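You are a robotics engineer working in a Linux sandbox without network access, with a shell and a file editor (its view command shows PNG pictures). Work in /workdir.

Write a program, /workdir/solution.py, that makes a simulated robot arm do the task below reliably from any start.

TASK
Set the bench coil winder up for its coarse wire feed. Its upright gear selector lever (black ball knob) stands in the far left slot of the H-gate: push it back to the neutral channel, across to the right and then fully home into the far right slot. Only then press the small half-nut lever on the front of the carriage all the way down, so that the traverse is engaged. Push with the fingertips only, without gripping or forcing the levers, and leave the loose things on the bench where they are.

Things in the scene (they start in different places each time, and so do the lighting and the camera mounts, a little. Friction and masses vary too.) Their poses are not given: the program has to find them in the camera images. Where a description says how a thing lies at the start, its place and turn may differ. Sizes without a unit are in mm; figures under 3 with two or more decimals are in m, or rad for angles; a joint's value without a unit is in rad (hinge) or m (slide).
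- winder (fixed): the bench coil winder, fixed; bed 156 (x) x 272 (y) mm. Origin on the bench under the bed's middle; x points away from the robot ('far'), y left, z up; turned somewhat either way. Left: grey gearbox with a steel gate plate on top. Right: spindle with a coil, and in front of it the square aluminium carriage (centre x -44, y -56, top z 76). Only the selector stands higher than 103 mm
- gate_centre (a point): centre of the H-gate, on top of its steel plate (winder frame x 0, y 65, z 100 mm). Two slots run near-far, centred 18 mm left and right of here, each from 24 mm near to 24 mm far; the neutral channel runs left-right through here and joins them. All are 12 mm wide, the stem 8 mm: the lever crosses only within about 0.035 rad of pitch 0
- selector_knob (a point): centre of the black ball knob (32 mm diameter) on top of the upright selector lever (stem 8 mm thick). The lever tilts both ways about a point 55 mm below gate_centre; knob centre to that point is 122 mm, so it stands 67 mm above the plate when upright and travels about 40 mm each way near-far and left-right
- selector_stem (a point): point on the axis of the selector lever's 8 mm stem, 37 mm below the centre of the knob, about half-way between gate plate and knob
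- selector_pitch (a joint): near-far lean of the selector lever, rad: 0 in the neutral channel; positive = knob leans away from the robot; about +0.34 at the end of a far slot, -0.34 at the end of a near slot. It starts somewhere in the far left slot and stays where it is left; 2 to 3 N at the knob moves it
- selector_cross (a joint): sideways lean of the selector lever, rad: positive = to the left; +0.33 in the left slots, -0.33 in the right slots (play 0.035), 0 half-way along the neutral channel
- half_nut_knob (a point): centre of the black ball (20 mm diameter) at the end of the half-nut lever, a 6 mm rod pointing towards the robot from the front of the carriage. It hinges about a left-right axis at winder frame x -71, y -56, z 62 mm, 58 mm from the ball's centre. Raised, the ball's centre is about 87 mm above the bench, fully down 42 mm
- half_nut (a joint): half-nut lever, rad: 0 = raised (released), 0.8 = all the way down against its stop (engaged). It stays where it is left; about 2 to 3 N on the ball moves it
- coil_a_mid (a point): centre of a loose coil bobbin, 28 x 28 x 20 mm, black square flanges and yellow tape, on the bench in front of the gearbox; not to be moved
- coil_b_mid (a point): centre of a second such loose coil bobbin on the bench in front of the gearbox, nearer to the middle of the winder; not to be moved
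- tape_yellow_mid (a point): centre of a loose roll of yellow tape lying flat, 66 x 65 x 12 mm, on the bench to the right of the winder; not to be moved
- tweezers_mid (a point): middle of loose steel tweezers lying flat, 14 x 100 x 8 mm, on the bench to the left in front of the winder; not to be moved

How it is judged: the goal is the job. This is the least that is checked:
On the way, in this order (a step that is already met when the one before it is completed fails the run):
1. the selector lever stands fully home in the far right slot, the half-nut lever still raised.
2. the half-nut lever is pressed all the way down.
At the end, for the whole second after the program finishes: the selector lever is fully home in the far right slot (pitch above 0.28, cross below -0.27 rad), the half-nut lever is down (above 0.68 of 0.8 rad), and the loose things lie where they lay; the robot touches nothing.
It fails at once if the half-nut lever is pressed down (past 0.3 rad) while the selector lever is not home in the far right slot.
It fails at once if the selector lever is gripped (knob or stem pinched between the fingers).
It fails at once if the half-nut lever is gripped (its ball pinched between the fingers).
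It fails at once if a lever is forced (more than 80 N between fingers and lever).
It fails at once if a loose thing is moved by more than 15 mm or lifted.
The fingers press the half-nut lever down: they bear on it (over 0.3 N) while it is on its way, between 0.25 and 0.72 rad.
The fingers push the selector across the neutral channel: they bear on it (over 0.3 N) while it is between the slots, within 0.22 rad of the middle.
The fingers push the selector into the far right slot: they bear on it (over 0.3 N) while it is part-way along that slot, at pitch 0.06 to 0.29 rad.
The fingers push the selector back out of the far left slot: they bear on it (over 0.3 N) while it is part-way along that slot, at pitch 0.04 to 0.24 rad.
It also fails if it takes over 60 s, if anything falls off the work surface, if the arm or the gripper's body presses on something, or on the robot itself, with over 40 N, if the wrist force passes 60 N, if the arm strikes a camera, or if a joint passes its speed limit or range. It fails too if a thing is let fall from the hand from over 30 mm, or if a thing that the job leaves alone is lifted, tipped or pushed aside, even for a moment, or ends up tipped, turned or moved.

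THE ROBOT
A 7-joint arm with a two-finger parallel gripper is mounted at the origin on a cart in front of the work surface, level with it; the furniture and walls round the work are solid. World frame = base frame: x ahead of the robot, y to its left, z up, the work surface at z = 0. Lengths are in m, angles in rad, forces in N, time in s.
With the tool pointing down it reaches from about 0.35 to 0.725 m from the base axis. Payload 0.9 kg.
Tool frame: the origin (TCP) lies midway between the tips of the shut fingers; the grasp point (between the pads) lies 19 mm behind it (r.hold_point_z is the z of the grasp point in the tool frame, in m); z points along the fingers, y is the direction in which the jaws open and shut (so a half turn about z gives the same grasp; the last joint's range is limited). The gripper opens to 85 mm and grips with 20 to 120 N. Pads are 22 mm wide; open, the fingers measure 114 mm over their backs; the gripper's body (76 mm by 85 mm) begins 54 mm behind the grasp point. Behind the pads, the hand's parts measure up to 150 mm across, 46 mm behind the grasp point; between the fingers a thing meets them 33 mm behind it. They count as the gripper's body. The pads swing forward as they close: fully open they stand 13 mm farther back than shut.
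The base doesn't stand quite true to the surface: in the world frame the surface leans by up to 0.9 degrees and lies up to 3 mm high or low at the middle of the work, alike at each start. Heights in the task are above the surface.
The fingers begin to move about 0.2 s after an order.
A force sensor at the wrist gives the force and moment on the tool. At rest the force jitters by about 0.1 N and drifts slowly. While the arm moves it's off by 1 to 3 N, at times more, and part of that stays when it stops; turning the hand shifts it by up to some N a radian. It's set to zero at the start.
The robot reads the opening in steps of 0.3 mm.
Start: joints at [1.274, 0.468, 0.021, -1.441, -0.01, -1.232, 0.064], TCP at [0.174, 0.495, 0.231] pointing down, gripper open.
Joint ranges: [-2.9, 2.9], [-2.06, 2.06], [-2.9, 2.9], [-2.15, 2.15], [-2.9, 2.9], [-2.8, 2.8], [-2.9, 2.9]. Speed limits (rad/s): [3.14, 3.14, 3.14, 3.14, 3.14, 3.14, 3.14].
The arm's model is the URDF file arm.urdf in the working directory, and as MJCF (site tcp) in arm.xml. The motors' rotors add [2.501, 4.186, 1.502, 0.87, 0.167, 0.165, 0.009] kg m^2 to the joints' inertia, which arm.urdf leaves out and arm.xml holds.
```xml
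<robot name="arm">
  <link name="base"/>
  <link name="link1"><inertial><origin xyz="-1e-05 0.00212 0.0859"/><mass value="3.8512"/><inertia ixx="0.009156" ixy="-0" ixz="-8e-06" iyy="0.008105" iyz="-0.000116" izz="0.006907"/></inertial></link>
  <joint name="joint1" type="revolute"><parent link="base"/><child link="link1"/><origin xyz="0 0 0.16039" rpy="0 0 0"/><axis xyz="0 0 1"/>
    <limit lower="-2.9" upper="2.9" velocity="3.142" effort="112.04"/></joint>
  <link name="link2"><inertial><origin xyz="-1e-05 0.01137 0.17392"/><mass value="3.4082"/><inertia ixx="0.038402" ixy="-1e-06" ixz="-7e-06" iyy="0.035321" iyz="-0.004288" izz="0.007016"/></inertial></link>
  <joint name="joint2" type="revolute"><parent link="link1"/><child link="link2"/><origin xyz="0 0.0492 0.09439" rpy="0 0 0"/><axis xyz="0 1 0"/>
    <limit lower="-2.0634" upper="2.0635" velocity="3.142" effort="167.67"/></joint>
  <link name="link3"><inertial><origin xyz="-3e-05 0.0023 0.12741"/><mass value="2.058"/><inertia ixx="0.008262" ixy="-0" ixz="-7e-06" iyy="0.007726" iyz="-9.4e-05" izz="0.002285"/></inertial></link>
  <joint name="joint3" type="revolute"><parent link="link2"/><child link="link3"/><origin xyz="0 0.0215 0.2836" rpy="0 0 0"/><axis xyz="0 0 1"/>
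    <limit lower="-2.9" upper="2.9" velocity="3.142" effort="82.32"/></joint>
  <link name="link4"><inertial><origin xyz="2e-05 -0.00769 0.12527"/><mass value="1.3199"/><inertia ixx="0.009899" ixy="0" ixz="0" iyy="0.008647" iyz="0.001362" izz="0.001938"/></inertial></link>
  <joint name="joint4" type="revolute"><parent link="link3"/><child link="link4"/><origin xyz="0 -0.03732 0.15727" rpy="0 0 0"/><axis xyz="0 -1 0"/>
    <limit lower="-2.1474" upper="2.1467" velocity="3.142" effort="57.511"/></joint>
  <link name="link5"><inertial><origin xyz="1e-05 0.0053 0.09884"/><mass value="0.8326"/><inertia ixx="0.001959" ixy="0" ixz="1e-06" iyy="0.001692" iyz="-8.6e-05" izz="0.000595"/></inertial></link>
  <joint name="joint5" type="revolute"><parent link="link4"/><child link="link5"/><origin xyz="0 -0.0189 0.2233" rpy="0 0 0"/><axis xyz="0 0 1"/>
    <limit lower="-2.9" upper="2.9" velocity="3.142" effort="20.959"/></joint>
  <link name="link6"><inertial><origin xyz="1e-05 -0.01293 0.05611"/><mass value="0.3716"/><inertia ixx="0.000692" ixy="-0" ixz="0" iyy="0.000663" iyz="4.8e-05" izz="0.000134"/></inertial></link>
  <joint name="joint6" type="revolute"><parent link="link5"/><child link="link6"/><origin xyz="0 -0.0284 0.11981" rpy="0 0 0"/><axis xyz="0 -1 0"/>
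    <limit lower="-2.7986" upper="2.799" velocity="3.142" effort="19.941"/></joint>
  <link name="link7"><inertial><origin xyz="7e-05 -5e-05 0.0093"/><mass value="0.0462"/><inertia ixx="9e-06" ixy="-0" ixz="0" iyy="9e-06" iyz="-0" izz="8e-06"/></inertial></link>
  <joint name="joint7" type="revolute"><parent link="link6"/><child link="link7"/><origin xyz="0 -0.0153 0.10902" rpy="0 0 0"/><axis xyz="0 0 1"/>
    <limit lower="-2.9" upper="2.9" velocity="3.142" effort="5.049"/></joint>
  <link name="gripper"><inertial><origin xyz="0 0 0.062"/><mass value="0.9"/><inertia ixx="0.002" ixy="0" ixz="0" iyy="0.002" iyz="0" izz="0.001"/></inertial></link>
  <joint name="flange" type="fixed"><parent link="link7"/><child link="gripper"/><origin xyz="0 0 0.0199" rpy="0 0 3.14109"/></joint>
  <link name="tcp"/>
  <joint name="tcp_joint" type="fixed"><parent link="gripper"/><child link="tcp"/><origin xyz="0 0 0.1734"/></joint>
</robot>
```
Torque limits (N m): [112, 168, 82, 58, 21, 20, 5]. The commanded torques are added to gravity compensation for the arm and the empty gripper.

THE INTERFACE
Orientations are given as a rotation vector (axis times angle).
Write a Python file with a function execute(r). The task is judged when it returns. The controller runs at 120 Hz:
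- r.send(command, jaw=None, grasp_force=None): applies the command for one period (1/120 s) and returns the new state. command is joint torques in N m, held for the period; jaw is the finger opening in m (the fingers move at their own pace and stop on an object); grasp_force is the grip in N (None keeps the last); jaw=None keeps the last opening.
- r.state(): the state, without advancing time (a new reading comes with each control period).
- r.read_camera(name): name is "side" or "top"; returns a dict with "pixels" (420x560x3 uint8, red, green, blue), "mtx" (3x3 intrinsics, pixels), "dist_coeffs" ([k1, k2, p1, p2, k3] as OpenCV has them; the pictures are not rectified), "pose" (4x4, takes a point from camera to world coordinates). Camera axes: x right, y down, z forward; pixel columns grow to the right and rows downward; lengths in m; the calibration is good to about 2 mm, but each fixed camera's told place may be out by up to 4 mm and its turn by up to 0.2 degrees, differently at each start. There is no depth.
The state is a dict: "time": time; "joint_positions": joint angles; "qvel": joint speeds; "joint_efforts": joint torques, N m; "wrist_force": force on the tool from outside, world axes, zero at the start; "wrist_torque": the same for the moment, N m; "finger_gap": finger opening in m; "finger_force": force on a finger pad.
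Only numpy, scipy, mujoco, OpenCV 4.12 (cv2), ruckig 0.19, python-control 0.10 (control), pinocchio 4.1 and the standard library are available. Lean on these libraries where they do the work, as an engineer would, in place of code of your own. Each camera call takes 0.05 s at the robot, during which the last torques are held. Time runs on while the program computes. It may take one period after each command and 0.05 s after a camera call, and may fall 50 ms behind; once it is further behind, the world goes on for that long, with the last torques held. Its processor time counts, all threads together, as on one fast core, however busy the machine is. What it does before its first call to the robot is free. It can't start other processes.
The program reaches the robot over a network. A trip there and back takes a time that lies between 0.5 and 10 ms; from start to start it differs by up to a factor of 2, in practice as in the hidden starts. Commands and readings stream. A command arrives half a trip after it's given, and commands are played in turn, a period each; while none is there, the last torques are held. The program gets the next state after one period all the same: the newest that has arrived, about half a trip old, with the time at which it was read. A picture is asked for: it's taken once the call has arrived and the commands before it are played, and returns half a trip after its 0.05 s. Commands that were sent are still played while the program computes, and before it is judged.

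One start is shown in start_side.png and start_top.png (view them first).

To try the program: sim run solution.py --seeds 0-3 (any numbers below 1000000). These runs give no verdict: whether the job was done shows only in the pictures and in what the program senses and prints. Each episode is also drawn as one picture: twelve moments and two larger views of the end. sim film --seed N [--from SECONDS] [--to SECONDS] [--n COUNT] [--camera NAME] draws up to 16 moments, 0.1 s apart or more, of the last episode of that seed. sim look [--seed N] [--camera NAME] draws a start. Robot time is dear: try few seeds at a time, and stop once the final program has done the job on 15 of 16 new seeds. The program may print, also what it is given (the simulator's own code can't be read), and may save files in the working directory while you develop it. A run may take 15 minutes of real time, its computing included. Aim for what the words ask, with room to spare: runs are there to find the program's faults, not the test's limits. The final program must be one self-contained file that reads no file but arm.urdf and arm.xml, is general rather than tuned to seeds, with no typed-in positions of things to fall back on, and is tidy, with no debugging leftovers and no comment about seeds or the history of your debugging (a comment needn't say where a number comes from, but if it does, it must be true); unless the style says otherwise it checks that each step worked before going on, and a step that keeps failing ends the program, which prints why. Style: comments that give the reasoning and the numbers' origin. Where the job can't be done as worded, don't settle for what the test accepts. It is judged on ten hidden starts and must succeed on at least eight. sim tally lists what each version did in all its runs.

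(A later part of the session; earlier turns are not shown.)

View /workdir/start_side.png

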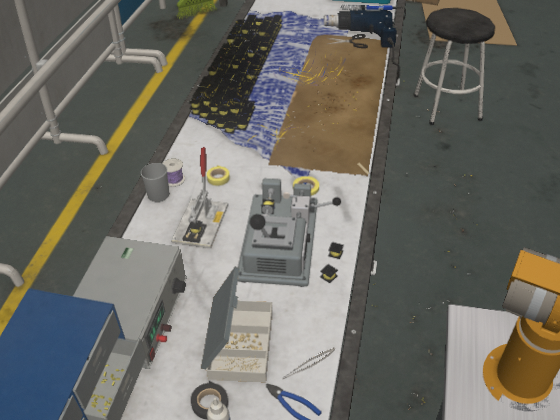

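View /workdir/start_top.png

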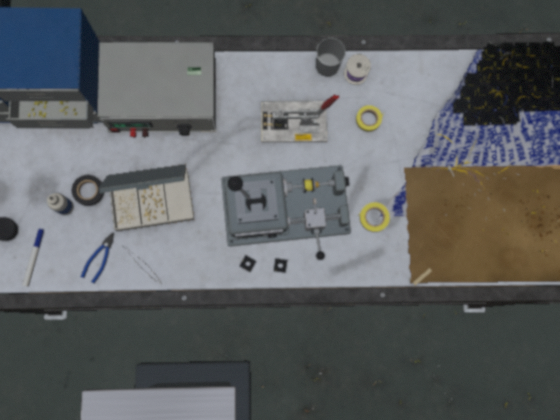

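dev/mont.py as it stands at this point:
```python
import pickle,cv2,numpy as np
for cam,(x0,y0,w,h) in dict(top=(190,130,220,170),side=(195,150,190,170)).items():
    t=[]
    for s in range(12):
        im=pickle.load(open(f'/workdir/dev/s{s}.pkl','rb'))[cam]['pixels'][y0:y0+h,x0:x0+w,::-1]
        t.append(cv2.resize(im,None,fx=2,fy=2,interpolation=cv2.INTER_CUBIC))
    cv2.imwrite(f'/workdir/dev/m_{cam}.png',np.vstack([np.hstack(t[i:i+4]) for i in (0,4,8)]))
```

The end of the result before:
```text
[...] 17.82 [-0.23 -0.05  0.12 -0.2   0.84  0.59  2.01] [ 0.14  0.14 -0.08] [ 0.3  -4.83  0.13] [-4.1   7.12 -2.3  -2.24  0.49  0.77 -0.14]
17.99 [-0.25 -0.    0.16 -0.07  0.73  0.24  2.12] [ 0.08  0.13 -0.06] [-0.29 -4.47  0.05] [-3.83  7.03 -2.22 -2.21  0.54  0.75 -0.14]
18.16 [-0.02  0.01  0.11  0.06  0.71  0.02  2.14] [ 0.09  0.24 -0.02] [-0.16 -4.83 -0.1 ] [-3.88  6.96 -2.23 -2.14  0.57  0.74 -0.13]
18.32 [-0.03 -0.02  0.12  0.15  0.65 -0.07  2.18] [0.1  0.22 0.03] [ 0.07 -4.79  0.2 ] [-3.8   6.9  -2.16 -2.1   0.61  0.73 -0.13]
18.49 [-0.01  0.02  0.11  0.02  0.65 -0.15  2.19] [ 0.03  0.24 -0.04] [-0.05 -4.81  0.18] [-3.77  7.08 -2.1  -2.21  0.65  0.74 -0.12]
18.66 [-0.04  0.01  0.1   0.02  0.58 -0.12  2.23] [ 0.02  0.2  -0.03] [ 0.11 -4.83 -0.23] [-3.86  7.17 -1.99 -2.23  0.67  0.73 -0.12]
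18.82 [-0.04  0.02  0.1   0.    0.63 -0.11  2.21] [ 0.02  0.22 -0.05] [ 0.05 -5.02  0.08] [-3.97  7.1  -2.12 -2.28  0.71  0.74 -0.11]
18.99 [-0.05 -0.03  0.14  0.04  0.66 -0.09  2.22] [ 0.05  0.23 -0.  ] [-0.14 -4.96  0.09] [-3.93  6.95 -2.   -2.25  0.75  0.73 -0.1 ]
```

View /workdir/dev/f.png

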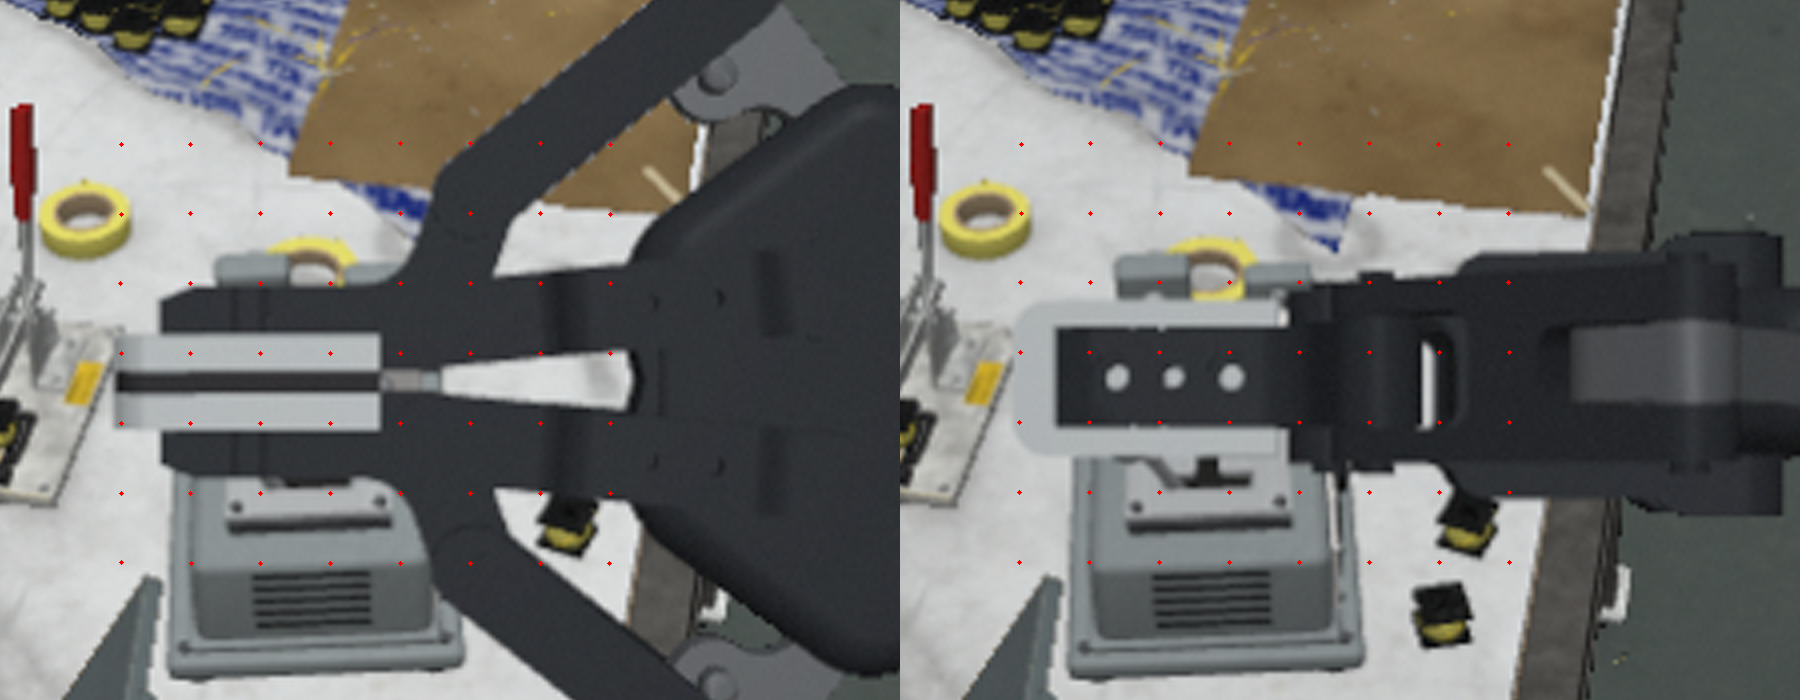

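```bash
cd /workdir; cat > dev/v0.py <<'E'
import pickle,cv2,numpy as np,time
np.set_printoptions(precision=4,suppress=True,linewidth=200)
class View:
    def __init__(s,c):
        s.K=np.array(c['mtx'],float); s.D=np.array(c['dist_coeffs'],float); T=np.array(c['pose']); s.R=T[:3,:3]; s.o=T[:3,3].copy()
        s.rgb=c['pixels']; s.g=cv2.cvtColor(s.rgb,cv2.COLOR_RGB2GRAY).astype(np.float32)
    def proj(s,P):
        P=np.asarray(P); c=(P-s.o)@s.R; n=c[...,:2]/c[...,2:]; r2=(n*n).sum(-1,keepdims=True)
        return n*(1+s.D[0]*r2)*[s.K[0,0],s.K[1,1]]+s.K[:2,2]
    def ray(s,uv):
        n=cv2.undistortPoints(np.array(uv,float).reshape(-1,1,2),s.K,s.D)[0,0]; d=s.R@np.r_[n,1]; return d/np.linalg.norm(d)
    def onz(s,uv,z):
        d=s.ray(uv); return s.o+d*(z-s.o[2])/d[2]
def tri(a,ua,b,ub):
    da,db=a.ray(ua),b.ray(ub); t=np.linalg.lstsq(np.c_[da,-db],b.o-a.o,rcond=None)[0]
    pa,pb=a.o+t[0]*da,b.o+t[1]*db; return (pa+pb)/2,np.linalg.norm(pa-pb)
def discs(v,rad,z,n=12):
    d=(v.o[2]-z)/-v.R[2,2]; r=v.K[0,0]*rad/d
    k=int(r+4); y,x=np.mgrid[-k:k+1,-k:k+1]; q=np.hypot(x,y)
    inner=(q<r-.5).astype(np.float32); 
    L=np.log(v.g+20); mi=cv2.filter2D(L,-1,inner/inner.sum())
    sec=[]
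    for j in range(8):
        m=((q>r+1)&(q<r+3.5)&(np.floor((np.arctan2(y,x)+np.pi)/(np.pi/4))%8==j)).astype(np.float32)
        sec.append(cv2.filter2D(L,-1,m/m.sum()))
    sc=np.sort(sec,0)[1]-mi
    pk=(sc==cv2.dilate(sc,np.ones((7,7)))); ys,xs=np.nonzero(pk); o=np.argsort(-sc[ys,xs])[:n]
    return [(np.array([xs[i],ys[i]],float),sc[ys[i],xs[i]]) for i in o]
if __name__=='__main__':
  tiles=[]
  for s in range(12):
    g=pickle.load(open(f'/workdir/dev/s{s}.pkl','rb')); t,sd=View(g['top']),View(g['side']); out=[]
    for rad,z in((.016,.155),(.01,.087)):
        c=[]
        for i,(ua,sa) in enumerate(discs(t,rad,z)):
            for j,(ub,sb) in enumerate(discs(sd,rad,z)):
                p,e=tri(t,ua,sd,ub)
                if e<.02 and abs(p[2]-z)<.02: c.append((p,e,sa,sb,i,j))
        print(s,[(p,round(e,4),round(a,2),round(b,2),i,j) for p,e,a,b,i,j in c]); out.append(c[0][0])
    k,h=out; loc=np.array([.036+.1233,.065+.038+.056]); yaw=np.arctan2(*(k-h)[1::-1])-np.arctan2(loc[1],loc[0])
    Rz=np.array([[np.cos(yaw),-np.sin(yaw),0],[np.sin(yaw),np.cos(yaw),0],[0,0,1]]); o=h-Rz@[-.1233,-.056,.087]; o[2]=0
    if s<6:
      X,Y=np.meshgrid(np.arange(.1,-.15,-.0005),np.arange(.15,-.15,-.0005),indexing='ij')
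      uv=t.proj(o+np.stack([X,Y,X*0+.1],-1)@Rz.T).astype(np.float32)
      tiles.append(cv2.remap(t.rgb[:,:,::-1],uv[...,0],uv[...,1],cv2.INTER_CUBIC))
    print('   ',o,np.degrees(yaw))
  cv2.imwrite('/workdir/dev/f.png',np.vstack([np.hstack(tiles[:3]),np.hstack(tiles[3:])]))
E
python3 dev/v0.py | sed 's/np.float[0-9]*//g'
```

View /workdir/dev/f.png

```text
0 [(array([ 0.5547, -0.1448,  0.1459]), (0.0051), (1.04), (1.16), 0, 0), (array([ 0.7226, -0.3649,  0.1476]), (0.006), (0.46), (0.48), 6, 4), (array([ 0.7319, -0.3646,  0.1443]), (0.0094), (0.46), (0.42), 6, 6)]
0 [(array([ 0.4327, -0.3363,  0.0779]), (0.0043), (1.01), (1.45), 0, 0), (array([ 0.523 , -0.1757,  0.0914]), (0.0046), (0.57), (0.61), 5, 4)]
    [ 0.5409 -0.2548  0.    ] 12.578936625804156
1 [(array([ 0.5531, -0.1473,  0.1617]), (0.0001), (1.01), (1.28), 0, 0), (array([ 0.3855, -0.2106,  0.1664]), (0.0033), (0.82), (0.52), 2, 5), (array([ 0.7151, -0.3567,  0.1646]), (0.0008), (0.51), (0.51), 5, 6), (array([ 0.7242, -0.3563,  0.1614]), (0.0161), (0.51), (0.45), 5, 8), (array([ 0.7179, -0.3507,  0.1704]), (0.0096), (0.42), (0.51), 8, 6), (array([ 0.7271, -0.3506,  0.1669]), (0.0056), (0.42), (0.45), 8, 8)]
1 [(array([ 0.3929, -0.2996,  0.0898]), (0.0006), (1.04), (1.46), 0, 0), (array([ 0.5281, -0.2002,  0.0807]), (0.0053), (0.57), (0.51), 5, 7), (array([0.5295, 0.1868, 0.0689]), (0.0043), (0.53), (0.62), 7, 5), (array([0.5233, 0.1898, 0.0738]), (0.0142), (0.46), (0.62), 9, 5)]
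    [ 0.5175 -0.2466  0.    ] -1.3731526373372427
2 [(array([ 0.6015, -0.1634,  0.151 ]), (0.0008), (1.04), (1.22), 0, 0), (array([ 0.729 , -0.3637,  0.1455]), (0.0013), (0.48), (0.44), 6, 5), (array([ 0.7362, -0.3631,  0.1457]), (0.0152), (0.48), (0.39), 6, 9), (array([ 0.7309, -0.3575,  0.1515]), (0.0075), (0.43), (0.44), 8, 5), (array([ 0.7382, -0.357 ,  0.1515]), (0.0063), (0.43), (0.39), 8, 9)]
2 [(array([ 0.4443, -0.3207,  0.0708]), (0.0005), (0.96), (1.4), 0, 0), (array([ 0.5707, -0.1873,  0.0936]), (0.0015), (0.47), (0.61), 10, 7)]
    [ 0.5676 -0.2645  0.    ] 0.07263764392332925
3 [(array([ 0.5847, -0.1707,  0.156 ]), (0.001), (0.97), (1.15), 0, 2), (array([ 0.4181, -0.2381,  0.1644]), (0.0083), (0.82), (0.49), 2, 6), (array([ 0.7206, -0.3661,  0.1576]), (0.0004), (0.48), (0.54), 6, 5), (array([ 0.7293, -0.3653,  0.1566]), (0.0163), (0.48), (0.45), 6, 8)]
3 [(array([ 0.4306, -0.335 ,  0.0843]), (0.0019), (0.92), (1.33), 0, 0), (array([ 0.5562, -0.2244,  0.0748]), (0.002), (0.57), (0.54), 4, 8), (array([ 0.5492, -0.1954,  0.1034]), (0.0009), (0.52), (0.54), 8, 8)]
    [ 0.552 -0.275  0.   ] 1.8926738759385313
4 [(array([ 0.6041, -0.1678,  0.1571]), (0.004), (0.95), (0.84), 0, 1), (array([ 0.4255, -0.2277,  0.1559]), (0.0021), (0.84), (0.39), 2, 5), (array([ 0.7198, -0.3602,  0.155 ]), (0.0061), (0.52), (0.42), 5, 4), (array([ 0.7272, -0.3595,  0.1546]), (0.02), (0.52), (0.32), 5, 7), (array([0.4458, 0.2089, 0.1543]), (0.0116), (0.48), (0.28), 6, 10)]
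4 [(array([ 0.4322, -0.3135,  0.0884]), (0.0049), (0.96), (0.99), 0, 0), (array([ 0.5692, -0.2176,  0.0769]), (0.0074), (0.6), (0.44), 5, 5), (array([ 0.5613, -0.1891,  0.1051]), (0.0062), (0.53), (0.44), 8, 5), (array([0.5231, 0.187 , 0.0688]), (0.0156), (0.46), (0.47), 11, 4)]
    [ 0.5597 -0.2677  0.    ] -4.672012607338074
5 [(array([ 0.5951, -0.1865,  0.1567]), (0.0002), (0.89), (1.2), 0, 2), (array([ 0.7201, -0.3629,  0.1546]), (0.0005), (0.52), (0.53), 5, 4), (array([ 0.7288, -0.3631,  0.1487]), (0.013), (0.52), (0.46), 5, 8), (array([ 0.723 , -0.3566,  0.1608]), (0.0102), (0.39), (0.53), 10, 4), (array([ 0.7318, -0.357 ,  0.1547]), (0.0021), (0.39), (0.46), 10, 8)]
5 [(array([ 0.4211, -0.3184,  0.0795]), (0.0004), (0.91), (1.27), 0, 0), (array([ 0.5696, -0.2355,  0.0726]), (0.0034), (0.58), (0.55), 5, 9), (array([ 0.5625, -0.2057,  0.1015]), (0.0015), (0.46), (0.55), 9, 9)]
    [ 0.5509 -0.2796  0.    ] -7.766143537906397
6 [(array([ 0.3897, -0.2521,  0.1723]), (0.018), (0.64), (0.47), 1, 7), (array([ 0.5561, -0.1705,  0.1505]), (0.0007), (0.55), (1.17), 3, 1), (array([ 0.7209, -0.3633,  0.1556]), (0.0015), (0.36), (0.52), 6, 5), (array([ 0.7289, -0.363 ,  0.1524]), (0.0146), (0.36), (0.45), 6, 10)]
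6 [(array([ 0.414 , -0.3467,  0.0841]), (0.0), (0.7), (1.23), 0, 0), (array([ 0.5205, -0.1966,  0.1014]), (0.0035), (0.38), (0.49), 5, 7), (array([ 0.5289, -0.2276,  0.0706]), (0.0026), (0.37), (0.49), 6, 7)]
    [ 0.4285 -0.2121  0.    ] 59.40853059249268
7 [(array([ 0.5677, -0.1369,  0.154 ]), (0.0002), (0.89), (1.17), 0, 0), (array([ 0.411 , -0.2073,  0.156 ]), (0.0017), (0.84), (0.37), 1, 9), (array([ 0.7223, -0.3626,  0.1513]), (0.0003), (0.52), (0.5), 5, 4), (array([ 0.7295, -0.3618,  0.151 ]), (0.0138), (0.52), (0.44), 5, 5)]
7 [(array([ 0.417 , -0.2933,  0.0796]), (0.0004), (0.91), (0.89), 0, 0), (array([ 0.7397, -0.3716,  0.1   ]), (0.0049), (0.61), (0.5), 4, 8), (array([ 0.5505, -0.1902,  0.0687]), (0.0037), (0.59), (0.5), 6, 7), (array([ 0.542 , -0.1601,  0.0994]), (0.0027), (0.46), (0.5), 8, 7)]
    [ 0.5392 -0.2349  0.    ] 1.118933541412712
8 [(array([ 0.566 , -0.161 ,  0.1603]), (0.0015), (0.94), (0.64), 0, 2), (array([ 0.7219, -0.3678,  0.1528]), (0.0001), (0.49), (0.35), 5, 6), (array([ 0.7293, -0.3673,  0.1527]), (0.0137), (0.49), (0.32), 5, 10), (array([0.4467, 0.2077, 0.1537]), (0.0073), (0.48), (0.29), 6, 11), (array([ 0.723 , -0.3591,  0.1606]), (0.0089), (0.42), (0.35), 7, 6), (array([ 0.7304, -0.3588,  0.1603]), (0.0048), (0.42), (0.32), 7, 10)]
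8 [(array([ 0.4228, -0.3272,  0.0863]), (0.0016), (0.94), (0.85), 0, 0), (array([ 0.5502, -0.2207,  0.0734]), (0.0008), (0.55), (0.42), 7, 9), (array([ 0.5423, -0.1893,  0.104 ]), (0.001), (0.43), (0.42), 10, 9)]
    [ 0.5416 -0.2621  0.    ] 4.295037846072016
9 [(array([ 0.5633, -0.1695,  0.1492]), (0.0009), (0.93), (0.67), 0, 2), (array([ 0.727 , -0.3628,  0.1456]), (0.0019), (0.52), (0.41), 5, 4), (array([ 0.7337, -0.362 ,  0.1478]), (0.0123), (0.52), (0.33), 5, 8)]
9 [(array([ 0.4334, -0.3538,  0.073 ]), (0.0044), (0.97), (0.86), 0, 0), (array([ 0.5312, -0.1954,  0.0962]), (0.0012), (0.5), (0.37), 8, 8)]
    [ 0.5453 -0.2774  0.    ] 9.889820515114058
10 [(array([ 0.6041, -0.1855,  0.1495]), (0.0019), (0.69), (0.56), 0, 2), (array([ 0.4052, -0.2153,  0.1643]), (0.0116), (0.65), (0.25), 1, 9), (array([ 0.7224, -0.361 ,  0.1484]), (0.0004), (0.48), (0.36), 4, 4), (array([ 0.7303, -0.36  ,  0.1505]), (0.017), (0.48), (0.27), 4, 8)]
10 [(array([ 0.418 , -0.3091,  0.0813]), (0.0005), (0.78), (0.83), 0, 0), (array([ 0.5686, -0.2292,  0.0696]), (0.0065), (0.4), (0.31), 7, 9), (array([ 0.5649, -0.204 ,  0.0937]), (0.0002), (0.37), (0.31), 9, 9)]
    [ 0.5499 -0.2785  0.    ] -11.354845988077985
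11 [(array([ 0.5457, -0.1509,  0.1541]), (0.0136), (1.0), (0.69), 0, 1), (array([ 0.721 , -0.3623,  0.1556]), (0.0139), (0.49), (0.33), 5, 10), (array([ 0.7238, -0.3561,  0.1615]), (0.0034), (0.39), (0.33), 9, 10)]
11 [(array([ 0.366 , -0.2708,  0.0824]), (0.0122), (0.86), (0.9), 0, 0), (array([ 0.5165, -0.1694,  0.0994]), (0.0137), (0.46), (0.41), 11, 7)]
    [ 0.4978 -0.2399  0.    ] -11.221124645063657
```

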